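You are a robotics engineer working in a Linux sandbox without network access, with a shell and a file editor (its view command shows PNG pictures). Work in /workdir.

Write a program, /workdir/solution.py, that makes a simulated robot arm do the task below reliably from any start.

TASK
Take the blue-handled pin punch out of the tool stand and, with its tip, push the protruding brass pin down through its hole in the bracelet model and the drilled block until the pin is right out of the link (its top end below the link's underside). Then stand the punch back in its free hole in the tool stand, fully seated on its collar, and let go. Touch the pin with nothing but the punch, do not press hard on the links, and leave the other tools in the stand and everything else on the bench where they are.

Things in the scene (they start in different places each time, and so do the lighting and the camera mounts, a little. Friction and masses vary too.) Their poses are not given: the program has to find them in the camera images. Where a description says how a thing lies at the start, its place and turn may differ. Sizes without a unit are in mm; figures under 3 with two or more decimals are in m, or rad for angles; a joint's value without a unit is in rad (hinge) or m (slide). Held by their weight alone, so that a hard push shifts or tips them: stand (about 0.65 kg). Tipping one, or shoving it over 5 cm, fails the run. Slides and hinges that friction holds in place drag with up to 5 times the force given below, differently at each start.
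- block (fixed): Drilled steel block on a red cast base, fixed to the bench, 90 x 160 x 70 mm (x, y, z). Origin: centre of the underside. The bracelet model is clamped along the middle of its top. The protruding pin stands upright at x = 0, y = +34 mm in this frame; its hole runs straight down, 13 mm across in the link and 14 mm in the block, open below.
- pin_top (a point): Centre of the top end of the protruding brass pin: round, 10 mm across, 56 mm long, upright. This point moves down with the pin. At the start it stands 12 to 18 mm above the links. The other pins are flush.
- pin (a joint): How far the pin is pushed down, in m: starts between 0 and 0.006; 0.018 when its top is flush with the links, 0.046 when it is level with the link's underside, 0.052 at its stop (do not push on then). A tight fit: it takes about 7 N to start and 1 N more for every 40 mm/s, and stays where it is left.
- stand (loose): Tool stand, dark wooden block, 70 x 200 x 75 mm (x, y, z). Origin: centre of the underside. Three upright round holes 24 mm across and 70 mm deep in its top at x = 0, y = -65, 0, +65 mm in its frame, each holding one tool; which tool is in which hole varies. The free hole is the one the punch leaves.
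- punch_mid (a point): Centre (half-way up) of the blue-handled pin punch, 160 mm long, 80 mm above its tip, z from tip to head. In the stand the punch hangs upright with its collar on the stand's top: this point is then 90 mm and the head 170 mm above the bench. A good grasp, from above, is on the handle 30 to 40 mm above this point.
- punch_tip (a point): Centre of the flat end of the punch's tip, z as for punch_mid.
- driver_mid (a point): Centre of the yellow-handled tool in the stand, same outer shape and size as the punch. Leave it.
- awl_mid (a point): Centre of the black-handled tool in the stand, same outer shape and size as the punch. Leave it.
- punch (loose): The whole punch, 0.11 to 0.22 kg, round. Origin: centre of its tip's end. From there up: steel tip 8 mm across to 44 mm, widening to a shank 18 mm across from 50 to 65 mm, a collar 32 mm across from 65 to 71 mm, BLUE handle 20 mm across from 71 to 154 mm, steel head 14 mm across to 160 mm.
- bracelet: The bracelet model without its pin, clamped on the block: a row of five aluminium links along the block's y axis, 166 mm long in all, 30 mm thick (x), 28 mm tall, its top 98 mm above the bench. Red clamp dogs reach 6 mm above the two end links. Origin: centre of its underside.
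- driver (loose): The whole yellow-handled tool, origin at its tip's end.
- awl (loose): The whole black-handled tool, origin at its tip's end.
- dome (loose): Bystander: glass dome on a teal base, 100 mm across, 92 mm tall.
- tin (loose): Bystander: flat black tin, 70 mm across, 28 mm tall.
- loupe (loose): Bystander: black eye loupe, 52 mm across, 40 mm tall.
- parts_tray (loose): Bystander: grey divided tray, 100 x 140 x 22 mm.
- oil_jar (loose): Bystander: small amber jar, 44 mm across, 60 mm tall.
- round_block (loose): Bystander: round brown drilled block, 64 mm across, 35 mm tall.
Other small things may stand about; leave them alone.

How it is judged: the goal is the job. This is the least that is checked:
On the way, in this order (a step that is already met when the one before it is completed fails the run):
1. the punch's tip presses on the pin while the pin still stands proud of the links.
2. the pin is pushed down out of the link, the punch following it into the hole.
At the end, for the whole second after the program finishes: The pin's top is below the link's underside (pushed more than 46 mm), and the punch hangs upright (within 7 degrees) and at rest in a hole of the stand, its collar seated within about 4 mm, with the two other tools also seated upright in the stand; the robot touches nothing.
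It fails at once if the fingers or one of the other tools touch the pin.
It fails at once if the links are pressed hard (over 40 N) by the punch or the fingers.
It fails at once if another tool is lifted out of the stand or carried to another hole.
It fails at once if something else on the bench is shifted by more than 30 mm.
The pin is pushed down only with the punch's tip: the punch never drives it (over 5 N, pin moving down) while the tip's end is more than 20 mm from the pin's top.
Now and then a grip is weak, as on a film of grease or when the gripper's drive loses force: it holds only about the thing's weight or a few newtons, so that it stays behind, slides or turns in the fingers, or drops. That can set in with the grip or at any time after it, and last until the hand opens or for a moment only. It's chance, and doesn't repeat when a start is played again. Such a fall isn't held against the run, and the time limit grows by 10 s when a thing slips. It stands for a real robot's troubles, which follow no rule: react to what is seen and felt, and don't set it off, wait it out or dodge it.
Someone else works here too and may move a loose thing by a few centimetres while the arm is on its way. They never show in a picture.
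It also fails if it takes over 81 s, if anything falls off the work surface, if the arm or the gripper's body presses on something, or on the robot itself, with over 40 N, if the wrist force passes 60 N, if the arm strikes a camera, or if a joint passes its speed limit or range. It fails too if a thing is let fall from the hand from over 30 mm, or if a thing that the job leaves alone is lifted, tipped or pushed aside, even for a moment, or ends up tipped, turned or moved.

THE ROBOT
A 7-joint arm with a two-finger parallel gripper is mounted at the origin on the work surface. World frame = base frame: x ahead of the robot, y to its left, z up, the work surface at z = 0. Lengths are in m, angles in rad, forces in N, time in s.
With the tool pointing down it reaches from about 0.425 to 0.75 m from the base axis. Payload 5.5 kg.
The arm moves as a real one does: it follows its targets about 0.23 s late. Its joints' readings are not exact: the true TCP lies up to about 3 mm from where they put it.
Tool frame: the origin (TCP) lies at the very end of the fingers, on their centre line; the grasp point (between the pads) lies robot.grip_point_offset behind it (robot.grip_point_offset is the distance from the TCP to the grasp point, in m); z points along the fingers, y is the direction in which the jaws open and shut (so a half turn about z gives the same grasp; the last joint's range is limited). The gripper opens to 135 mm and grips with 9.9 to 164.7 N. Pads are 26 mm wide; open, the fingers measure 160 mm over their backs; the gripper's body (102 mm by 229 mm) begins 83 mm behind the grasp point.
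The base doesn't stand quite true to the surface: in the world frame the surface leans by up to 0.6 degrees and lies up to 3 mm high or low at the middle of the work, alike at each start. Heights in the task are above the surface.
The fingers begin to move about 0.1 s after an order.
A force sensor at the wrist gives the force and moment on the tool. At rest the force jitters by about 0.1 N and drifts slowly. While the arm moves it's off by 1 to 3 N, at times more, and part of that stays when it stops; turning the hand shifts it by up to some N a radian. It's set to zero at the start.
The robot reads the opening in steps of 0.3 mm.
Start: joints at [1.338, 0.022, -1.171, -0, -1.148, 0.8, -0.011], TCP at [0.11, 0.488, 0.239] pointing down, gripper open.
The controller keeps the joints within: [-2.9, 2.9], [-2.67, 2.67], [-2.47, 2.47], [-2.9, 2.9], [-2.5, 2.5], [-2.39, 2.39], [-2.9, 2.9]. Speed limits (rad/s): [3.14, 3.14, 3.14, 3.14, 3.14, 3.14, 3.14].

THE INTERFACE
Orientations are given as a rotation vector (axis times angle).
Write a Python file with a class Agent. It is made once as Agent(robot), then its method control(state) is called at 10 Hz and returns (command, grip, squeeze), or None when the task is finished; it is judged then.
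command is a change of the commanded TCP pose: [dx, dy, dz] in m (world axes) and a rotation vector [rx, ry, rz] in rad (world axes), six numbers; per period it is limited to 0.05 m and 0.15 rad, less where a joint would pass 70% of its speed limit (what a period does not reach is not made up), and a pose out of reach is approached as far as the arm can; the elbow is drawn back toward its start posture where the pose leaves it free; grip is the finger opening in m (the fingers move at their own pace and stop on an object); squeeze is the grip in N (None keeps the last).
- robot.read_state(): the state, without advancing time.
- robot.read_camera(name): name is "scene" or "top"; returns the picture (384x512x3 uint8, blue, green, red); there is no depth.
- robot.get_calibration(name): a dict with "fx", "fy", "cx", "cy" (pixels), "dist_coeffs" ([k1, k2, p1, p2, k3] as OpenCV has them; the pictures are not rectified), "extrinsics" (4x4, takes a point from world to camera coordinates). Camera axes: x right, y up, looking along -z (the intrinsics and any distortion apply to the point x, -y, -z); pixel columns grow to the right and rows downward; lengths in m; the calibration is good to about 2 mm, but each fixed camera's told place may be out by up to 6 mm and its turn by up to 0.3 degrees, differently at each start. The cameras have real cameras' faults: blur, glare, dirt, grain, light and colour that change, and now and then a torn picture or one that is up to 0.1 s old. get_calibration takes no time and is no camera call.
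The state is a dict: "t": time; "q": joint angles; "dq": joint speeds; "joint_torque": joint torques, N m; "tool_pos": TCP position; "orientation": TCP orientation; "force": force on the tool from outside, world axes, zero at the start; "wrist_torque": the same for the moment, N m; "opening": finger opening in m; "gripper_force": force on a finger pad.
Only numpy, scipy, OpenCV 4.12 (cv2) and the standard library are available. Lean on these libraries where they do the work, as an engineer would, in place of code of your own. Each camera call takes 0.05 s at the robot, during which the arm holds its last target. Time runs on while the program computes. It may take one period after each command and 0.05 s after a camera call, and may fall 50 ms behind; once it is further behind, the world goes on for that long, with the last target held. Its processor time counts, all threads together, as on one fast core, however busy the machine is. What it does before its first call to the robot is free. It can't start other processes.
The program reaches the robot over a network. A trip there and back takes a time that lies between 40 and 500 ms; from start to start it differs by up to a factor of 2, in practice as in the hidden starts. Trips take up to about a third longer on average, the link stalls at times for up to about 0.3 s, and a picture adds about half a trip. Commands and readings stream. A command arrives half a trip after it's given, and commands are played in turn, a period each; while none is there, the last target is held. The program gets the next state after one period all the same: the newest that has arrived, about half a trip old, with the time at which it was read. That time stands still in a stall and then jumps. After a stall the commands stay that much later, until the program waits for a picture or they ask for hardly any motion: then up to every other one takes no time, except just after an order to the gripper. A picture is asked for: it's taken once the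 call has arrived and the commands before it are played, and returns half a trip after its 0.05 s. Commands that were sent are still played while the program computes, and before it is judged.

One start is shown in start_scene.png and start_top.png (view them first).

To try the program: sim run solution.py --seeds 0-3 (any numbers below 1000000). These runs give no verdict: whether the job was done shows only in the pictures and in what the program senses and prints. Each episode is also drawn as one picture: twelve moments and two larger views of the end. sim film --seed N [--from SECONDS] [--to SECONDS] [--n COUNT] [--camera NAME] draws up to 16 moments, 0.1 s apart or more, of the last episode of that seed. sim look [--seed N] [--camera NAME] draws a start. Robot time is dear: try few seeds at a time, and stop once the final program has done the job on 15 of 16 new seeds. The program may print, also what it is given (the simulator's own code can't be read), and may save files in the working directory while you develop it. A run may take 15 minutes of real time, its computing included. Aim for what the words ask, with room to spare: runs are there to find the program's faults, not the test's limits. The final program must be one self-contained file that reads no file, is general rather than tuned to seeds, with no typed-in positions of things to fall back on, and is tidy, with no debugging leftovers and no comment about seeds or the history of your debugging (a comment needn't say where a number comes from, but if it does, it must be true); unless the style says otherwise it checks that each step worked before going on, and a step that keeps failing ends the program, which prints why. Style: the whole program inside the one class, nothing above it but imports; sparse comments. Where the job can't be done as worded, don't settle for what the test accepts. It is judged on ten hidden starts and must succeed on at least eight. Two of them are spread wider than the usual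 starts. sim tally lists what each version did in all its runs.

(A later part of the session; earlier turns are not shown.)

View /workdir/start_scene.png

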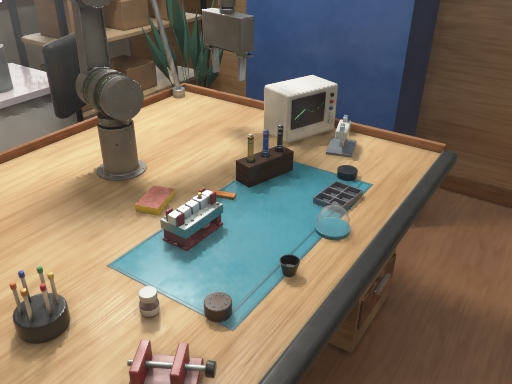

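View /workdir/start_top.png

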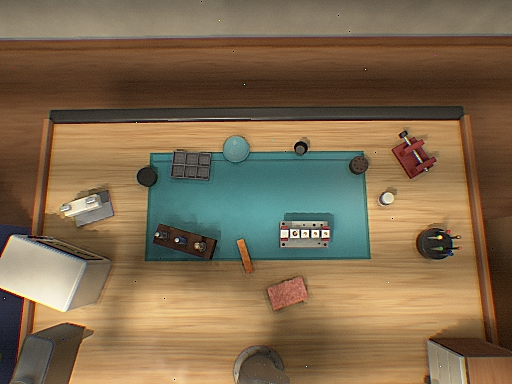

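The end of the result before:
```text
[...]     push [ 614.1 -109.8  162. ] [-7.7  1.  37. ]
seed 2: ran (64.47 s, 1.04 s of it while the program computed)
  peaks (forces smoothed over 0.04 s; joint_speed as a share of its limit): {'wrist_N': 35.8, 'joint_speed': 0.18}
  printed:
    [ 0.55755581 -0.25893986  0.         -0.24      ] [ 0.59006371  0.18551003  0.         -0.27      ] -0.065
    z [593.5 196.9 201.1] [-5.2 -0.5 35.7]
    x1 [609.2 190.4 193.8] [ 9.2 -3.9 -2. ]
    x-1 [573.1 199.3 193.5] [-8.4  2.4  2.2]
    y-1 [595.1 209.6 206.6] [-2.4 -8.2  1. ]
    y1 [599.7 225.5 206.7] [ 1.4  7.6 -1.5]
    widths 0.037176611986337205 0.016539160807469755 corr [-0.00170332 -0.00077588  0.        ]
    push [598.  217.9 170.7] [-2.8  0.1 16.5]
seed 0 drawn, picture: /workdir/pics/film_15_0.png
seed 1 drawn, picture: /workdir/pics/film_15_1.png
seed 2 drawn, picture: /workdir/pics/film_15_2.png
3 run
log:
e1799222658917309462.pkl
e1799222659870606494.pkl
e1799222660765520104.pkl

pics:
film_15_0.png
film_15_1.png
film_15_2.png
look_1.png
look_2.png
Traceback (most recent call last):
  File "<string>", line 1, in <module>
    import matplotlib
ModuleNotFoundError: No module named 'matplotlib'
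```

View /workdir/pics/film_15_1.png

```bash
cd /workdir; cat > pl.py <<'E'
import pickle,glob,sys,numpy as np
np.set_printoptions(suppress=True,linewidth=200)
f=sorted(glob.glob('log/e*.pkl'))[int(sys.argv[1])];L=pickle.load(open(f,'rb'))['log']
for l in L:
    if l['tag'] in sys.argv[2:]:
        print('%5.2f %5s'%(l['t'],l['tag']),(l['cmd']*1e3).round(1),((l['tool_pos']-l['cmd'])*1e3).round(2),l['force'].round(1),l['wrist_torque'].round(2),round(l['opening']*1e3,1),round(l['gripper_force'],1))
E
python3 pl.py 0 close lift z x1 y-1 push
```

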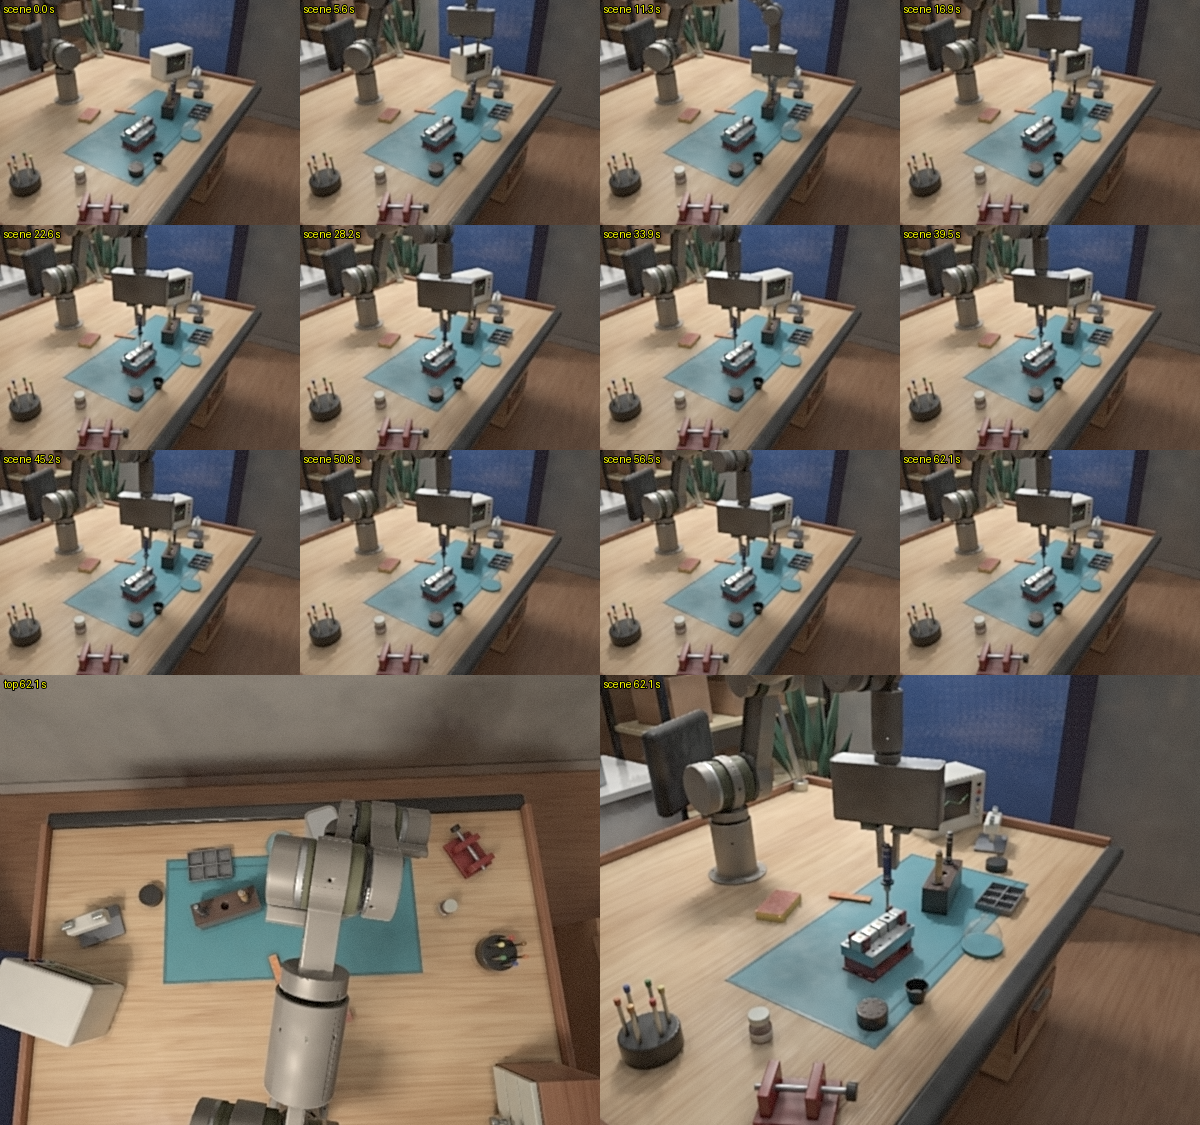

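```text
12.20 close [ 436.4 -386.3  110. ] [0.28 0.1  1.62] [ 0.3 -0.1  0.2] [0.01 0.01 0.  ] 69.9 0.0
12.53 close [ 436.4 -386.3  110. ] [0.24 0.13 0.65] [0.1 0.3 0.2] [ 0.01  0.01 -0.01] 69.9 0.0
12.64 close [ 436.4 -386.3  110. ] [0.24 0.13 0.59] [0.2 0.1 0.2] [ 0.01 -0.    0.  ] 69.9 0.0
12.72 close [ 436.4 -386.3  110. ] [0.25 0.13 0.57] [0.1 0.2 0.2] [ 0. -0. -0.] 60.5 0.0
12.84 close [ 436.4 -386.3  110. ] [0.27 0.11 0.54] [0.2 0.1 0.2] [ 0.01 -0.    0.  ] 38.3 0.0
12.93 close [ 436.4 -386.3  110. ] [0.28 0.1  0.52] [0.  0.2 0.1] [-0.   -0.04  0.01] 21.6 0.2
13.04 close [ 436.4 -386.3  110. ] [0.3  0.07 0.53] [-0.2  0.1  1.9] [0.01 0.15 0.  ] 18.7 100.0
13.13 close [ 436.4 -386.3  110. ] [0.31 0.07 0.53] [-0.3  0.1  1.9] [ 0.01  0.16 -0.  ] 18.7 100.0
13.24 close [ 436.4 -386.3  110. ] [0.3  0.07 0.53] [-0.2  0.   1.8] [ 0.    0.15 -0.  ] 18.7 100.0
13.33 close [ 436.4 -386.3  110. ] [0.3  0.07 0.53] [-0.3  0.1  1.6] [0.01 0.16 0.01] 18.7 100.0
13.44 close [ 436.4 -386.3  110. ] [0.3  0.07 0.53] [-0.3  0.1  1.7] [0.01 0.15 0.  ] 18.7 100.0
13.52 close [ 436.4 -386.3  110. ] [0.3  0.07 0.52] [-0.2  0.1  1.9] [0.01 0.15 0.  ] 18.7 100.0
13.64 close [ 436.4 -386.3  110. ] [0.3  0.07 0.52] [-0.2 -0.   1.6] [0.01 0.16 0.  ] 18.7 100.0
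13.72 close [ 436.4 -386.3  110. ] [0.3  0.07 0.53] [-0.4 -0.   1.8] [ 0.01  0.16 -0.  ] 18.7 100.0
13.84 close [ 436.4 -386.3  110. ] [0.31 0.06 0.52] [-1.2  0.8  2.2] [ 0.18  0.33 -0.01] 18.7 100.0
13.94  lift [ 436.4 -386.3  111.2] [ 0.72 -0.3  -0.65] [-0.   0.1  2.7] [-0.    0.03 -0.  ] 18.7 100.0
14.26  lift [ 436.4 -386.3  114.6] [ 0.69 -0.28 -4.16] [ 1.  -0.6  5.9] [-0.18 -0.22  0.02] 18.7 100.0
14.35  lift [ 436.4 -386.3  120.4] [ 0.69 -0.28 -9.87] [ 1.1 -0.6  6.1] [-0.18 -0.23  0.01] 18.7 100.0
14.46  lift [ 436.4 -386.3  128.1] [  0.68  -0.26 -17.66] [ 1.7 -1.   6.1] [-0.3  -0.36  0.01] 18.7 100.0
14.56  lift [ 436.4 -386.3  137.8] [  0.53  -0.13 -27.35] [ 1.8 -1.4  8.1] [-0.38 -0.4   0.01] 18.7 100.0
14.65  lift [ 436.4 -386.3  149.2] [  0.44  -0.04 -37.66] [-0.6  0.4 -2.4] [0.08 0.08 0.  ] 18.7 100.0
14.76  lift [ 436.4 -386.3  161.9] [  0.6   -0.19 -44.56] [ 0.   0.1 -1.6] [ 0.    0.01 -0.01] 18.7 100.0
14.86  lift [ 436.4 -386.3  175.6] [  0.2    0.17 -50.73] [-0.5 -0.2 -2.4] [ 0.01  0.01 -0.  ] 18.7 100.0
14.96  lift [ 436.4 -386.3  190.1] [  0.12   0.24 -56.  ] [-0.3 -0.1 -1.4] [ 0.01  0.   -0.  ] 18.7 100.0
15.06  lift [ 436.4 -386.3  205. ] [ -0.26  -0.06 -60.02] [-0.2  0.3 -1.3] [0.   0.01 0.  ] 18.7 100.0
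15.16  lift [ 436.4 -386.3  219.9] [ -0.41  -0.27 -62.46] [-0.6  0.6 -2. ] [ 0.01 -0.   -0.  ] 18.7 100.0
15.26  lift [ 436.4 -386.3  234.4] [ -0.31  -0.36 -63.12] [-0.1 -0.  -2. ] [ 0.   -0.01 -0.  ] 18.7 100.0
15.36  lift [ 436.4 -386.3  248.1] [  0.09  -0.21 -62.21] [ 0.5 -0.5 -2.2] [ 0.02 -0.01 -0.  ] 18.7 100.0
15.45  lift [ 436.4 -386.3  260.8] [  0.36  -0.27 -60.39] [ 0.7  0.6 -1.1] [ 0.02 -0.    0.  ] 18.7 100.0
15.57  lift [ 436.4 -386.3  272.2] [  0.63  -0.44 -52.11] [ 0.1 -0.1 -0.6] [ 0.06  0.06 -0.  ] 18.7 100.0
15.65  lift [ 436.4 -386.3  281.9] [  0.62  -0.41 -48.97] [ 0.9 -1.1 -1.5] [0.01 0.   0.  ] 18.7 100.0
15.74  lift [ 436.4 -386.3  289.6] [  0.13   0.03 -44.05] [ 1.2  0.1 -0.9] [0.01 0.   0.  ] 18.7 100.0
15.84  lift [ 436.4 -386.3  295.4] [ -0.7    0.77 -36.92] [ 0.6  0.5 -1.4] [0.01 0.01 0.  ] 18.7 100.0
15.96  lift [ 436.4 -386.3  298.8] [ -1.92   1.87 -27.12] [-0.3  0.9 -1.4] [ 0.09  0.08 -0.  ] 18.7 100.0
16.05  lift [ 436.4 -386.3  300. ] [ -1.44   1.44 -19.85] [ 0.3 -0.5 -1. ] [0.01 0.   0.  ] 18.7 100.0
16.15  lift [ 436.4 -386.3  300. ] [ -0.79   0.85 -12.6 ] [ 0.6 -0.  -1.6] [-0.   -0.   -0.01] 18.7 100.0
16.26  lift [ 436.4 -386.3  300. ] [-0.53  0.61 -6.66] [ 0.3 -0.2 -1.4] [ 0.01  0.   -0.  ] 18.7 100.0
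16.36  lift [ 436.4 -386.3  300. ] [-0.35  0.44 -2.99] [ 0.4 -0.3 -1.2] [ 0.01  0.   -0.  ] 18.7 100.0
16.40  lift [ 436.4 -386.3  300. ] [-0.3   0.39 -1.98] [-0.3 -0.3 -1.1] [ 0.01 -0.    0.  ] 18.7 100.0
16.56  lift [ 436.4 -386.3  300. ] [-0.19  0.3  -0.18] [ 0.1 -0.  -1.6] [0.01 0.01 0.01] 18.7 100.0
16.65  lift [ 436.4 -386.3  300. ] [-0.15  0.27  0.17] [ 0.1  0.1 -1.5] [0.01 0.   0.01] 18.7 100.0
22.36     z [471.6 154.1 215. ] [0.51 0.9  1.15] [ 0.   0.4 -1.4] [0.   0.   0.01] 18.7 100.0
23.11     z [471.6 154.1 215. ] [0.09 0.78 0.58] [ 0.2  0.1 -1.4] [0.   0.01 0.01] 18.7 100.0
23.22     z [471.6 154.1 215. ] [0.09 0.78 0.58] [ 0.2  0.2 -1.4] [0.   0.01 0.01] 18.7 100.0
23.33     z [471.6 154.1 215. ] [0.09 0.78 0.58] [ 0.2  0.2 -1.4] [ 0.01 -0.    0.01] 18.7 100.0
23.43     z [471.6 154.1 215. ] [0.1  0.78 0.58] [ 0.3  0.1 -1.4] [0.   0.01 0.  ] 18.7 100.0
23.53     z [471.6 154.1 215. ] [0.09 0.78 0.58] [ 0.1  0.2 -1.4] [ 0.01 -0.    0.01] 18.7 100.0
23.63     z [471.6 154.1 215. ] [0.09 0.78 0.58] [ 0.2  0.  -1.3] [ 0.   -0.    0.01] 18.7 100.0
23.73     z [471.6 154.1 214.5] [-0.16  0.7   1.03] [ 0.2  0.1 -1.4] [ 0.01 -0.02  0.01] 18.7 100.0
23.81     z [471.6 154.1 214. ] [-0.39  0.63  1.49] [ 0.1  0.1 -1.4] [ 0.   -0.01  0.  ] 18.7 100.0
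23.93     z [471.6 154.1 213.5] [-0.26  0.19  2.  ] [ 0.4  0.  -1.7] [ 0.01 -0.    0.01] 18.7 100.0
24.02     z [471.6 154.1 213. ] [-0.16 -0.12  2.51] [ 0.1  0.3 -1.5] [0.01 0.   0.  ] 18.7 100.0
24.06     z [471.6 154.1 212.5] [-0.16 -0.12  3.01] [ 0.1  0.1 -1.6] [ 0.01  0.   -0.  ] 18.7 100.0
24.06     z [471.6 154.1 212. ] [-0.16 -0.12  3.51] [ 0.1  0.1 -1.6] [ 0.01  0.   -0.  ] 18.7 100.0
24.33     z [471.6 154.1 211.5] [ 0.01 -0.07  2.66] [ 0.2 -0.1 -1.3] [0. 0. 0.] 18.7 100.0
24.43     z [471.6 154.1 211. ] [-0.03 -0.08  2.97] [ 0.3 -0.  -1.3] [ 0.   -0.01  0.  ] 18.7 100.0
24.50     z [471.6 154.1 210.5] [-0.04 -0.08  3.35] [ 0.1 -0.1 -1.3] [0.01 0.   0.  ] 18.7 100.0
24.63     z [471.6 154.1 210. ] [-0.07 -0.1   3.37] [ 0.1  0.2 -1.5] [ 0.01 -0.   -0.  ] 18.7 100.0
24.74     z [471.6 154.1 209.5] [-0.11 -0.11  3.32] [-0.2 -0.1 -1.3] [0.01 0.   0.  ] 18.7 100.0
24.83     z [471.6 154.1 209. ] [-0.16 -0.12  3.35] [ 0.4  0.4 -2.1] [ 0.03 -0.05  0.  ] 18.7 100.0
24.93     z [471.6 154.1 208.5] [-0.12 -0.11  3.81] [ 0.   0.3 -1.3] [ 0.01  0.   -0.  ] 18.7 100.0
25.02     z [471.6 154.1 208. ] [-0.13 -0.11  3.91] [ 0.2  0.  -1.5] [ 0.01  0.   -0.01] 18.7 100.0
25.13     z [471.6 154.1 207.5] [-0.18 -0.13  3.79] [ 0.1  0.1 -1.5] [ 0.01 -0.    0.01] 18.7 100.0
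25.23     z [471.6 154.1 207. ] [-0.23 -0.14  3.72] [ 0.3 -0.2 -1.4] [0.01 0.   0.  ] 18.7 100.0
25.33     z [471.6 154.1 206.5] [-0.27 -0.16  3.65] [-0.1  0.1 -1.5] [0.01 0.   0.  ] 18.7 100.0
25.43     z [471.6 154.1 206. ] [-0.31 -0.17  3.58] [ 0.1  0.2 -1.3] [ 0.01 -0.   -0.  ] 18.7 100.0
25.53     z [471.6 154.1 205.5] [-0.35 -0.18  3.51] [ 0.1  0.  -1.2] [0.01 0.   0.01] 18.7 100.0
25.62     z [471.6 154.1 205. ] [-0.4  -0.2   3.49] [ 0.1 -0.1 -1.3] [ 0. -0.  0.] 18.7 100.0
25.73     z [471.6 154.1 204.5] [-0.44 -0.21  3.42] [-0.1  0.1 -1.1] [ 0.01 -0.01 -0.  ] 18.7 100.0
25.78     z [471.6 154.1 204. ] [-0.47 -0.22  3.59] [ 0.2  0.3 -1.2] [ 0.   -0.01  0.  ] 18.7 100.0
25.78     z [471.6 154.1 203.5] [-0.47 -0.22  4.09] [ 0.2  0.3 -1.2] [ 0.   -0.01  0.  ] 18.7 100.0
26.01     z [471.6 154.1 203. ] [ 0.08 -0.04  4.05] [ 0.1  0.  -1.1] [ 0.01 -0.01  0.  ] 18.7 100.0
26.12     z [471.6 154.1 202.5] [ 0.14 -0.03  3.9 ] [ 0.3 -0.  -1.2] [0.01 0.01 0.  ] 18.7 100.0
26.23     z [471.6 154.1 202. ] [ 0.16 -0.02  3.8 ] [ 0.1 -0.1 -1.4] [0.01 0.01 0.01] 18.7 100.0
26.32     z [471.6 154.1 201.5] [ 0.18 -0.01  3.78] [-0.  -0.  -1.4] [ 0.    0.01 -0.  ] 18.7 100.0
26.43     z [471.6 154.1 201. ] [ 0.19 -0.01  3.68] [ 0.1 -0.1 -1.4] [-0.  0. -0.] 18.7 100.0
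26.53     z [471.6 154.1 200.5] [ 0.19 -0.01  3.63] [ 0.2  0.1 -1.5] [ 0.01  0.01 -0.  ] 18.7 100.0
26.62     z [471.6 154.1 200. ] [ 0.19 -0.01  3.62] [ 0.1 -0.1 -1.3] [ 0.   -0.   -0.01] 18.7 100.0
26.72     z [471.6 154.1 199.5] [ 0.18 -0.01  3.6 ] [ 0.1  0.  -1.5] [0.01 0.   0.  ] 18.7 100.0
26.82     z [471.6 154.1 199. ] [ 0.18 -0.01  3.5 ] [-0.1 -0.1 -1.4] [ 0. -0.  0.] 18.7 100.0
26.92     z [471.6 154.1 198.5] [ 0.2  -0.    3.89] [ 0.1  0.  -1.3] [0.   0.01 0.01] 18.7 100.0
26.92     z [471.6 154.1 198. ] [ 0.2  -0.    4.39] [ 0.1  0.  -1.3] [0.   0.01 0.01] 18.7 100.0
27.13     z [471.6 154.1 198. ] [0.22 0.   3.92] [-0.7 -0.   7.7] [-0.04  0.33 -0.  ] 18.7 100.0
27.23     z [471.6 154.1 198. ] [0.24 0.01 3.86] [-1.5  0.1 12. ] [-0.07  0.56  0.  ] 18.7 100.0
27.32     z [471.6 154.1 198. ] [0.32 0.03 3.82] [-2.6  0.  16.2] [-0.13  1.06 -0.01] 18.7 100.0
27.43     z [471.6 154.1 198. ] [0.32 0.03 3.76] [-2.7 -0.2 20.4] [-0.15  1.08 -0.02] 18.7 100.0
27.53     z [471.6 154.1 198. ] [0.3  0.03 3.71] [-3.4 -0.3 24.4] [-0.17  1.23 -0.01] 18.7 100.0
27.63     z [471.6 154.1 198. ] [0.4  0.07 3.67] [-4.8 -0.2 27.3] [-0.23  1.77 -0.01] 18.7 100.0
27.74     z [471.6 154.1 198. ] [0.4  0.07 3.66] [-5.  -0.4 28.2] [-0.23  1.83 -0.01] 18.7 100.0
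27.83     z [471.6 154.1 198. ] [0.4  0.07 3.65] [-5.2 -0.3 28.5] [-0.23  1.86 -0.01] 18.7 100.0
29.03    x1 [503.7 155.3 193.9] [-11.43   0.62  14.02] [ 0.3  0.5 -1.3] [ 0.   -0.01 -0.  ] 18.7 100.0
29.11    x1 [503.7 155.3 193.9] [-6.82  0.42 14.16] [ 0.8  0.3 -0.9] [ 0.01 -0.04  0.  ] 18.7 100.0
29.23    x1 [503.7 155.3 193.9] [-2.26  0.13 13.03] [ 0.9 -0.3 -1.3] [ 0.02 -0.1  -0.  ] 18.7 100.0
29.32    x1 [503.7 155.3 193.9] [-1.34 -0.12 11.43] [ 0.4 -0.2 -1.4] [-0.   -0.02 -0.  ] 18.7 100.0
29.43    x1 [503.7 155.3 193.9] [-1.16 -0.29  9.49] [-0.1 -0.4 -0.6] [-0.05  0.03  0.  ] 18.7 100.0
29.53    x1 [503.7 155.3 193.9] [-0.38  0.62  5.38] [ 0.   1.  -2.3] [ 0.04 -0.01 -0.  ] 18.7 100.0
29.62    x1 [503.7 155.3 193.9] [-0.26  0.67  3.18] [-0.1  0.5 -2.1] [ 0.01 -0.01 -0.01] 18.7 100.0
29.71    x1 [503.1 155.2 193.9] [0.36 0.75 2.04] [ 0.3  0.1 -1.7] [ 0.   -0.01 -0.01] 18.7 100.0
29.83    x1 [502.5 155.1 193.9] [1.03 0.84 1.17] [ 0.1  0.3 -1.5] [ 0.01 -0.    0.  ] 18.7 100.0
29.93    x1 [501.9 155.  193.9] [1.65 0.93 0.86] [ 0.3  0.3 -1.5] [ 0.01  0.   -0.  ] 18.7 100.0
30.03    x1 [501.3 155.  193.9] [2.2  0.99 0.44] [ 0.1  0.  -1.3] [-0. -0.  0.] 18.7 100.0
30.11    x1 [500.8 154.9 193.9] [ 2.67  1.04 -0.  ] [ 0.  -0.1 -1.3] [-0.   -0.01 -0.  ] 18.7 100.0
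30.15    x1 [500.2 154.8 193.9] [ 3.18  1.09 -0.28] [-0.1 -0.  -1.1] [ 0. -0. -0.] 18.7 100.0
30.34    x1 [499.6 154.7 193.9] [ 3.29  1.02 -1.69] [ 0.3  0.1 -1.5] [ 0.01 -0.    0.01] 18.7 100.0
30.43    x1 [499.  154.6 193.9] [ 3.71  1.05 -2.15] [ 0.8 -0.1 -2.2] [ 0.02 -0.09  0.  ] 18.7 100.0
30.53    x1 [498.4 154.6 193.9] [ 4.34  1.14 -1.34] [ 0.2 -0.1 -1.1] [ 0. -0. -0.] 18.7 100.0
30.62    x1 [497.8 154.5 193.9] [ 4.5   1.09 -0.6 ] [ 0.   0.  -1.3] [-0.   -0.    0.01] 18.7 100.0
30.73    x1 [497.2 154.4 193.9] [ 3.93  0.82 -0.02] [-0.1  0.2 -1.3] [0.   0.01 0.  ] 18.7 100.0
30.83    x1 [496.6 154.3 193.9] [3.86 0.7  0.28] [ 0.4  0.2 -1.3] [ 0.01 -0.   -0.  ] 18.7 100.0
30.93    x1 [496.  154.3 193.9] [3.77 0.58 0.42] [ 0.1  0.  -1.2] [0.01 0.   0.01] 18.7 100.0
31.03    x1 [495.4 154.2 193.9] [3.73 0.46 0.49] [ 0.   0.  -1.5] [ 0.   -0.    0.01] 18.7 100.0
31.13    x1 [494.8 154.1 193.9] [3.72 0.36 0.52] [ 0.1 -0.1 -1.4] [ 0.01 -0.    0.01] 18.7 100.0
31.23    x1 [494.2 154.  193.9] [3.72 0.27 0.53] [ 0.5  0.4 -1.5] [ 0.01 -0.   -0.  ] 18.7 100.0
31.32    x1 [493.6 153.9 193.9] [3.77 0.18 0.53] [ 0.3  0.1 -1.5] [0.01 0.   0.  ] 18.7 100.0
31.43    x1 [493.  153.9 193.9] [3.67 0.3  0.54] [ 0.2 -0.2 -1.3] [0. 0. 0.] 18.7 100.0
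31.52    x1 [492.4 153.8 193.9] [3.61 0.66 0.53] [ 0.2  0.1 -1.4] [ 0.01 -0.    0.  ] 18.7 100.0
31.63    x1 [491.8 153.7 193.9] [3.46 0.94 0.53] [ 0.2  0.2 -1.3] [0.01 0.   0.  ] 18.7 100.0
31.73    x1 [491.2 153.6 193.9] [3.46 1.08 0.53] [ 0.1  0.2 -1.3] [ 0.01 -0.   -0.  ] 18.7 100.0
31.82    x1 [490.6 153.6 193.9] [3.49 1.16 0.53] [ 0.5  0.2 -1.3] [0.01 0.   0.01] 18.7 100.0
31.82    x1 [490.  153.5 193.9] [4.08 1.24 0.53] [ 0.5  0.2 -1.3] [0.01 0.   0.01] 18.7 100.0
32.04    x1 [489.4 153.4 193.9] [3.32 1.18 0.53] [ 0.4  0.4 -1.5] [ 0.01 -0.01  0.  ] 18.7 100.0
32.13    x1 [488.9 153.3 193.9] [3.37 1.2  0.53] [ 0.1  0.2 -1.3] [ 0.01 -0.   -0.  ] 18.7 100.0
32.23    x1 [488.3 153.2 193.9] [3.37 1.19 0.53] [ 0.2  0.2 -1.5] [0.   0.01 0.01] 18.7 100.0
32.33    x1 [487.7 153.2 193.9] [3.37 1.18 0.53] [ 0.2  0.1 -1.5] [0.01 0.   0.  ] 18.7 100.0
32.42    x1 [487.1 153.1 193.9] [3.64 1.24 0.57] [ 1.1  0.2 -1.3] [ 0.01 -0.27  0.01] 18.7 100.0
32.52    x1 [486.5 153.  193.9] [4.02 1.33 0.65] [ 2.2  0.3 -1.6] [ 0.04 -0.66  0.01] 18.7 100.0
32.63    x1 [486.5 153.  193.9] [3.76 1.35 0.73] [ 3.8  0.  -1.9] [ 0.06 -1.21  0.  ] 18.7 100.0
32.73    x1 [486.5 153.  193.9] [3.59 1.06 0.82] [ 4.8  1.5 -1.4] [ 0.5  -1.58  0.01] 18.7 100.0
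32.83    x1 [486.5 153.  193.9] [3.38 0.84 0.9 ] [ 6.2  1.4 -2.3] [ 0.49 -2.14  0.01] 18.7 100.0
32.93    x1 [486.5 153.  193.9] [3.19 0.8  0.97] [ 7.1  1.1 -2.6] [ 0.43 -2.48  0.01] 18.7 100.0
33.03    x1 [486.5 153.  193.9] [3.05 0.75 1.05] [ 7.7  1.2 -2.7] [ 0.42 -2.71  0.01] 18.7 100.0
33.13    x1 [486.5 153.  193.9] [2.97 0.73 1.1 ] [ 8.2  1.4 -2.8] [ 0.42 -2.82  0.01] 18.7 100.0
33.23    x1 [486.5 153.  193.9] [2.94 0.72 1.12] [ 8.4  1.3 -2.8] [ 0.42 -2.88  0.01] 18.7 100.0
33.33    x1 [486.5 153.  193.9] [2.92 0.72 1.13] [ 8.2  1.3 -2.9] [ 0.43 -2.9   0.02] 18.7 100.0
40.73   y-1 [471.4 156.1 206.9] [-1.81 -0.02 17.81] [ 0.7  0.1 -0.5] [ 0.03 -0.09 -0.  ] 18.7 100.0
40.82   y-1 [471.4 156.1 206.9] [-1.23  0.26 16.8 ] [ 0.3  0.3 -1.6] [0.01 0.   0.01] 18.7 100.0
40.93   y-1 [471.4 156.1 206.9] [-1.47  0.24 12.5 ] [-0.1  0.2 -1.4] [ 0.    0.03 -0.  ] 18.7 100.0
41.03   y-1 [471.4 156.1 206.9] [-0.58  0.53  6.7 ] [ 0.1  0.3 -1.9] [ 0.01 -0.02  0.01] 18.7 100.0
41.14   y-1 [471.4 156.1 206.9] [-0.51  0.56  2.85] [-0.1  0.3 -1.7] [ 0. -0.  0.] 18.7 100.0
41.23   y-1 [471.4 156.1 206.9] [-0.43  0.59  1.27] [ 0.2 -0.1 -1.5] [ 0. -0.  0.] 18.7 100.0
41.33   y-1 [471.4 156.1 206.9] [-0.34  0.62  0.48] [ 0.4  0.2 -1.3] [ 0. -0. -0.] 18.7 100.0
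41.43   y-1 [471.3 156.7 206.9] [-0.19  0.04  0.03] [ 0.3  0.2 -1.6] [-0.   -0.    0.01] 18.7 100.0
41.53   y-1 [471.3 157.3 206.9] [-0.07 -0.54 -0.16] [ 0.2  0.  -1.3] [0.01 0.   0.  ] 18.7 100.0
41.62   y-1 [471.2 157.9 206.9] [ 0.04 -1.13 -0.24] [ 0.2  0.2 -1.4] [ 0.01 -0.    0.  ] 18.7 100.0
41.74   y-1 [471.1 158.5 206.9] [ 0.16 -1.7  -0.29] [ 0.2  0.2 -1.4] [ 0.01 -0.    0.  ] 18.7 100.0
41.83   y-1 [471.  159.1 206.9] [ 0.22 -2.18 -0.29] [-0.   0.1 -1.4] [ 0.02 -0.01  0.01] 18.7 100.0
41.93   y-1 [470.9 159.7 206.9] [ 0.11 -2.23 -0.29] [ 0.2  0.  -1.2] [ 0. -0. -0.] 18.7 100.0
42.02   y-1 [470.9 160.2 206.9] [ 0.02 -2.33 -0.29] [ 0.2  0.  -1.4] [0. 0. 0.] 18.7 100.0
42.12   y-1 [470.8 160.8 206.9] [-0.08 -2.37 -0.29] [ 0.2 -0.  -1.3] [ 0.01 -0.01  0.  ] 18.7 100.0
42.23   y-1 [470.7 161.4 206.9] [ 0.01 -2.3  -0.25] [ 0.4  0.2 -1.1] [ 0.   -0.01  0.  ] 18.7 100.0
42.33   y-1 [470.6 162.  206.9] [ 0.19 -2.26 -0.2 ] [ 0.1 -0.3 -1.5] [-0. -0. -0.] 18.7 100.0
42.43   y-1 [470.6 162.6 206.9] [ 0.08 -2.3  -0.2 ] [ 0.2 -0.  -1.4] [ 0. -0.  0.] 18.7 100.0
42.53   y-1 [470.5 163.2 206.9] [-0.02 -2.35 -0.19] [-0.1 -0.1 -1.4] [0. 0. 0.] 18.7 100.0
42.63   y-1 [470.4 163.8 206.9] [-0.14 -2.39 -0.19] [ 0.2 -0.1 -1.3] [ 0.01 -0.    0.  ] 18.7 100.0
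42.73   y-1 [470.3 164.4 206.9] [-0.18 -2.64 -0.18] [ 0.1  0.1 -1.3] [ 0.02 -0.    0.01] 18.7 100.0
42.83   y-1 [470.2 165.  206.9] [-0.11 -3.25 -0.17] [ 0.6 -0.  -1.4] [-0.01 -0.01 -0.  ] 18.7 100.0
42.92   y-1 [470.2 165.6 206.9] [-0.21 -3.34 -0.17] [ 0.1 -0.  -1.5] [ 0.   -0.01 -0.  ] 18.7 100.0
43.02   y-1 [470.1 166.2 206.9] [ 0.52 -3.04  0.46] [ 0.3  0.1 -1.3] [ 0.01 -0.    0.  ] 18.7 100.0
43.12   y-1 [470.  166.8 206.9] [ 0.97 -2.88  1.17] [ 0.1  0.4 -1.4] [ 0.01  0.   -0.  ] 18.7 100.0
43.23   y-1 [469.9 167.4 206.9] [ 1.2  -2.75  1.65] [ 0.1  0.1 -1.2] [0. 0. 0.] 18.7 100.0
43.32   y-1 [469.9 168.  206.9] [ 1.33 -2.81  1.77] [ 0.6 -0.1 -0.9] [-0.1  -0.08  0.  ] 18.7 100.0
43.43   y-1 [469.9 168.  206.9] [ 1.21 -2.33  1.14] [ 1.2 -3.6 -0.8] [-1.31 -0.36  0.  ] 18.7 100.0
43.53   y-1 [469.9 168.  206.9] [ 1.17 -1.95  0.87] [ 1.8 -6.4 -0.2] [-2.3  -0.62 -0.01] 18.7 100.0
43.63   y-1 [469.9 168.  206.9] [ 1.16 -1.59  0.8 ] [ 2.4 -9.2  0.5] [-3.24 -0.8   0.  ] 18.7 100.0
43.73   y-1 [469.9 168.  206.9] [ 1.21 -1.57  0.76] [ 1.9 -8.2  0.4] [-2.99 -0.66 -0.  ] 18.7 100.0
43.83   y-1 [469.9 168.  206.9] [ 1.21 -1.42  0.75] [ 2.2 -9.1  0.6] [-3.32 -0.7   0.  ] 18.7 100.0
43.88   y-1 [469.9 168.  206.9] [ 1.21 -1.4   0.75] [ 2.1 -9.5  0.5] [-3.35 -0.69 -0.  ] 18.7 100.0
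44.03   y-1 [469.9 168.  206.9] [ 1.22 -1.34  0.76] [ 2.  -9.6  0.5] [-3.34 -0.69 -0.  ] 18.7 100.0
44.13   y-1 [469.9 168.  206.9] [ 1.22 -1.32  0.75] [ 2.1 -9.7  0.5] [-3.39 -0.71  0.  ] 18.7 100.0
51.63  push [469.1 173.9 223.9] [-1.45  1.5   0.19] [-0.   0.8 -1.3] [0.07 0.01 0.01] 18.7 100.0
52.23  push [469.1 173.9 223.9] [-0.02  0.23  0.55] [ 0.   0.1 -1.5] [ 0.    0.01 -0.  ] 18.7 100.0
52.33  push [469.1 173.9 223.9] [0.03 0.25 0.55] [-0.   0.  -1.7] [ 0.    0.01 -0.01] 18.7 100.0
52.43  push [469.1 173.9 223.9] [0.06 0.26 0.54] [-0.   0.1 -1.5] [0. 0. 0.] 18.7 100.0
52.53  push [469.1 173.9 223.9] [0.09 0.27 0.54] [-0.1  0.  -1.6] [ 0.    0.01 -0.  ] 18.7 100.0
52.63  push [469.1 173.9 223.9] [0.11 0.28 0.54] [ 0.1  0.  -1.5] [-0. -0. -0.] 18.7 100.0
52.72  push [469.1 173.9 223.9] [0.12 0.28 0.54] [ 0.1  0.1 -1.7] [0.01 0.01 0.  ] 18.7 100.0
52.83  push [469.1 173.9 223.1] [0.13 0.28 1.34] [ 0.1  0.  -1.7] [ 0.    0.01 -0.01] 18.7 100.0
52.92  push [469.1 173.9 222.3] [0.13 0.28 2.14] [ 0.1 -0.1 -1.5] [ 0.01  0.   -0.01] 18.7 100.0
53.03  push [469.1 173.9 221.5] [0.13 0.29 2.94] [ 0.  -0.  -1.5] [0.01 0.01 0.  ] 18.7 100.0
53.13  push [469.1 173.9 220.7] [0.26 0.33 3.64] [ 0.1  0.  -0.9] [0.   0.02 0.  ] 18.7 100.0
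53.23  push [469.1 173.9 219.9] [0.06 0.26 3.6 ] [ 0.2  0.  -1.5] [0.01 0.01 0.  ] 18.7 100.0
53.33  push [469.1 173.9 219.1] [-0.01  0.23  3.56] [ 0.1  0.2 -1.4] [ 0.01  0.   -0.  ] 18.7 100.0
53.43  push [469.1 173.9 218.3] [-0.07  0.22  3.71] [ 0.1  0.3 -1.2] [ 0.02 -0.02  0.  ] 18.7 100.0
53.52  push [469.1 173.9 217.5] [-0.04  0.23  4.15] [ 0.1 -0.1 -1.2] [ 0.01 -0.   -0.01] 18.7 100.0
53.62  push [469.1 173.9 216.7] [-0.08  0.21  4.19] [ 0.2  0.2 -1.4] [0. 0. 0.] 18.7 100.0
53.73  push [469.1 173.9 215.9] [-0.15  0.19  4.06] [ 0.1  0.  -1.3] [ 0.01  0.   -0.  ] 18.7 100.0
53.83  push [469.1 173.9 215.1] [-0.21  0.17  4.  ] [-0.1 -0.1 -1.4] [0.   0.01 0.  ] 18.7 100.0
53.93  push [469.1 173.9 214.3] [-0.28  0.14  3.96] [ 0.1 -0.  -1.3] [ 0.  0. -0.] 18.7 100.0
54.02  push [469.1 173.9 213.5] [-0.3   0.13  4.05] [-0.3  0.1  5.6] [-0.02  0.15 -0.  ] 18.7 100.0
54.12  push [469.1 173.9 212.7] [-0.3   0.14  4.64] [-0.7 -0.3  6.7] [-0.04  0.34 -0.01] 18.7 100.0
54.22  push [469.1 173.9 211.9] [-0.32  0.13  4.78] [-0.6  0.1  6.4] [-0.04  0.32  0.  ] 18.7 100.0
54.33  push [469.1 173.9 211.1] [-0.33  0.12  4.66] [-0.5  0.1  6.3] [-0.02  0.27  0.01] 18.7 100.0
54.42  push [469.1 173.9 210.3] [-0.35  0.12  4.73] [-0.3  0.4  6.5] [ 0.01  0.22 -0.  ] 18.7 100.0
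54.52  push [469.1 173.9 209.5] [-0.37  0.11  4.73] [-0.5  0.3  6.4] [ 0.03  0.18 -0.  ] 18.7 100.0
54.62  push [469.1 173.9 208.7] [-0.39  0.11  4.79] [-0.   0.2  6.5] [0.05 0.13 0.  ] 18.7 100.0
54.73  push [469.1 173.9 207.9] [-0.4   0.1   4.66] [-0.3  0.6  6.5] [0.09 0.08 0.  ] 18.7 100.0
54.83  push [469.1 173.9 207.1] [-0.42  0.09  4.73] [0.1 0.3 6.6] [ 0.11  0.04 -0.  ] 18.7 100.0
54.93  push [469.1 173.9 206.3] [-0.45  0.08  4.66] [0.4 0.6 6.2] [ 0.13 -0.02 -0.  ] 18.7 100.0
55.03  push [469.1 173.9 205.5] [-0.47  0.08  4.66] [0.2 0.8 6.4] [ 0.16 -0.08  0.  ] 18.7 100.0
55.13  push [469.1 173.9 204.7] [-0.49  0.07  4.66] [0.6 0.3 6.3] [ 0.19 -0.14  0.01] 18.7 100.0
55.23  push [469.1 173.9 203.9] [-0.51  0.07  4.73] [0.7 0.7 6.3] [ 0.21 -0.2   0.  ] 18.7 100.0
55.33  push [469.1 173.9 203.1] [-0.53  0.06  4.66] [0.9 0.6 6.6] [ 0.24 -0.26  0.  ] 18.7 100.0
55.43  push [469.1 173.9 202.3] [-0.56  0.05  4.66] [1.1 0.8 6.4] [ 0.27 -0.32  0.  ] 18.7 100.0
55.53  push [469.1 173.9 201.5] [-0.59  0.04  4.66] [1.3 0.8 6.4] [ 0.29 -0.38  0.  ] 18.7 100.0
55.62  push [469.1 173.9 200.7] [-0.6   0.04  4.73] [1.3 0.8 6.4] [ 0.32 -0.44  0.  ] 18.7 100.0
55.73  push [469.1 173.9 199.9] [-0.63  0.02  4.67] [1.5 0.9 6.2] [ 0.33 -0.48  0.  ] 18.7 100.0
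55.83  push [469.1 173.9 199.1] [-0.72 -0.01  4.66] [1.3 1.3 6.3] [ 0.28 -0.5   0.  ] 18.7 100.0
55.92  push [469.1 173.9 198.3] [-0.8  -0.04  4.71] [1.4 0.8 6.3] [ 0.26 -0.49 -0.  ] 18.7 100.0
56.02  push [469.1 173.9 197.5] [-0.88 -0.07  4.7 ] [1.8 0.6 6.6] [ 0.25 -0.54  0.  ] 18.7 100.0
56.13  push [469.1 173.9 196.7] [-0.95 -0.09  4.62] [1.  0.5 6.3] [ 0.22 -0.39  0.01] 18.7 100.0
56.23  push [469.1 173.9 195.9] [-0.91 -0.07  4.62] [1.  0.5 6. ] [ 0.21 -0.29  0.  ] 18.7 100.0
56.34  push [469.1 173.9 195.1] [-0.92 -0.07  4.54] [0.9 1.  6.3] [ 0.24 -0.29  0.  ] 18.7 100.0
56.43  push [469.1 173.9 194.3] [-0.92 -0.08  4.61] [0.9 0.6 6.5] [ 0.25 -0.29  0.01] 18.7 100.0
56.53  push [469.1 173.9 193.5] [-0.93 -0.08  4.61] [1.  0.8 6.4] [ 0.28 -0.28  0.  ] 18.7 100.0
56.63  push [469.1 173.9 192.7] [-0.93 -0.07  4.6 ] [0.9 1.1 6.4] [ 0.29 -0.26  0.  ] 18.7 100.0
56.73  push [469.1 173.9 191.9] [-0.94 -0.08  4.6 ] [1.  0.8 6.7] [ 0.31 -0.25  0.  ] 18.7 100.0
56.83  push [469.1 173.9 191.1] [-0.94 -0.08  4.67] [0.8 0.7 6.7] [ 0.32 -0.24 -0.  ] 18.7 100.0
56.93  push [469.1 173.9 190.3] [-0.94 -0.08  4.61] [0.7 1.  6.3] [ 0.35 -0.24  0.  ] 18.7 100.0
57.02  push [469.1 173.9 189.5] [-0.95 -0.08  4.67] [0.6 1.3 6.6] [ 0.35 -0.23  0.  ] 18.7 100.0
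57.13  push [469.1 173.9 188.7] [-0.96 -0.08  4.61] [0.6 1.3 6.5] [ 0.36 -0.22  0.01] 18.7 100.0
57.23  push [469.1 173.9 187.9] [-0.96 -0.08  4.64] [0.7 1.2 6.6] [ 0.38 -0.21  0.01] 18.7 100.0
57.33  push [469.1 173.9 187.1] [-0.96 -0.08  4.72] [0.7 1.  6.5] [ 0.4  -0.2   0.01] 18.7 100.0
57.43  push [469.1 173.9 186.3] [-0.97 -0.08  4.66] [0.8 1.5 6.4] [ 0.41 -0.18  0.  ] 18.7 100.0
57.53  push [469.1 173.9 185.5] [-0.98 -0.08  4.67] [0.7 1.3 6.6] [ 0.43 -0.17  0.  ] 18.7 100.0
57.63  push [469.1 173.9 184.7] [-0.98 -0.09  4.67] [0.5 1.4 6.3] [ 0.44 -0.16 -0.  ] 18.7 100.0
57.73  push [469.1 173.9 183.9] [-0.98 -0.08  4.66] [0.5 1.3 6.6] [ 0.46 -0.16 -0.  ] 18.7 100.0
57.83  push [469.1 173.9 183.1] [-0.98 -0.08  4.66] [0.5 1.4 6.6] [ 0.48 -0.15  0.  ] 18.7 100.0
57.92  push [469.1 173.9 182.3] [-0.99 -0.09  4.73] [0.5 1.6 6.5] [ 0.48 -0.14 -0.  ] 18.7 100.0
58.02  push [469.1 173.9 181.5] [-0.99 -0.09  4.73] [0.6 1.7 6.7] [ 0.51 -0.13  0.01] 18.7 100.0
58.13  push [469.1 173.9 180.7] [-1.   -0.09  4.67] [0.5 1.6 6.4] [ 0.52 -0.12  0.01] 18.7 100.0
58.23  push [469.1 173.9 179.9] [-1.   -0.09  4.73] [0.4 1.6 6.6] [ 0.54 -0.11 -0.  ] 18.7 100.0
58.33  push [469.1 173.9 179.1] [-1.01 -0.09  4.66] [0.5 1.9 6.7] [ 0.55 -0.1   0.01] 18.7 100.0
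58.43  push [469.1 173.9 178.3] [-1.01 -0.09  4.66] [0.6 1.7 6.5] [ 0.57 -0.1  -0.  ] 18.7 100.0
58.53  push [469.1 173.9 177.5] [-1.02 -0.09  4.66] [0.2 1.6 6.4] [ 0.54 -0.11  0.01] 18.7 100.0
58.63  push [469.1 173.9 176.7] [-1.03 -0.09  4.66] [0.2 1.8 6.5] [ 0.56 -0.09  0.  ] 18.7 100.0
58.73  push [469.1 173.9 175.9] [-1.03 -0.09  4.66] [0.3 1.8 6.6] [ 0.57 -0.08  0.01] 18.7 100.0
58.82  push [469.1 173.9 175.1] [-1.03 -0.09  4.79] [0.4 1.9 6.7] [ 0.55 -0.08  0.01] 18.7 100.0
58.94  push [469.1 173.9 174.3] [-1.04 -0.1   4.59] [0.4 1.9 6.5] [ 0.57 -0.07 -0.  ] 18.7 100.0
59.03  push [469.1 173.9 173.5] [-1.05 -0.1   4.65] [0.4 1.7 6.5] [ 0.53 -0.09  0.  ] 18.7 100.0
59.12  push [469.1 173.9 172.7] [-1.05 -0.1   4.73] [0.5 1.6 6.6] [ 0.54 -0.06  0.  ] 18.7 100.0
59.23  push [469.1 173.9 171.9] [-1.06 -0.11  4.65] [0.2 1.8 6.5] [ 0.57 -0.05  0.  ] 18.7 100.0
59.33  push [469.1 173.9 171.1] [-1.06 -0.1   4.65] [0.2 1.6 6.4] [ 0.53 -0.07  0.01] 18.7 100.0
59.43  push [469.1 173.9 170.3] [-1.07 -0.11  4.65] [0.3 1.6 6.4] [ 0.55 -0.06 -0.  ] 18.7 100.0
59.52  push [469.1 173.9 169.5] [-1.07 -0.11  4.72] [0.2 1.4 6.4] [ 0.52 -0.06 -0.  ] 18.7 100.0
59.62  push [469.1 173.9 168.7] [-1.08 -0.11  4.72] [0.4 1.7 6.4] [ 0.54 -0.05 -0.  ] 18.7 100.0
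59.73  push [469.1 173.9 167.9] [-1.09 -0.11  4.65] [0.4 1.7 6.4] [ 0.56 -0.04  0.01] 18.7 100.0
59.83  push [469.1 173.9 167.1] [-1.09 -0.11  4.71] [0.  1.8 6.6] [ 0.54 -0.04  0.01] 18.7 100.0
59.93  push [469.1 173.9 166.3] [-1.1  -0.11  4.65] [0.4 1.5 6.5] [ 0.55 -0.03  0.01] 18.7 100.0
60.03  push [469.1 173.9 165.5] [-1.1  -0.12  4.65] [0.3 1.7 6.2] [ 0.57 -0.03  0.  ] 18.7 100.0
60.14  push [469.1 173.9 165.5] [-1.1  -0.12  3.78] [0.5 1.6 6.4] [ 0.55 -0.03 -0.  ] 18.7 100.0
60.22  push [469.1 173.9 165.5] [-1.11 -0.11  3.18] [0.1 2.  6.7] [ 0.55 -0.02  0.  ] 18.7 100.0
60.33  push [469.1 173.9 165.5] [-1.05 -0.1   2.49] [-0.5  1.6 13.2] [ 0.5   0.35 -0.01] 18.7 100.0
60.44  push [469.1 173.9 165.5] [-1.04 -0.09  2.43] [-1.4  1.5 17. ] [0.45 0.57 0.  ] 18.7 100.0
60.54  push [469.1 173.9 165.5] [-1.03 -0.09  2.41] [-1.9  1.5 18.6] [ 0.42  0.68 -0.01] 18.7 100.0
60.63  push [469.1 173.9 165.5] [-1.03 -0.09  2.4 ] [-1.8  1.5 19.2] [0.42 0.73 0.  ] 18.7 100.0
60.73  push [469.1 173.9 165.5] [-1.02 -0.09  2.4 ] [-1.8  1.4 19.3] [0.41 0.75 0.  ] 18.7 100.0
60.83  push [469.1 173.9 165.5] [-1.02 -0.09  2.4 ] [-2.   1.2 19.6] [0.41 0.76 0.  ] 18.7 100.0
```

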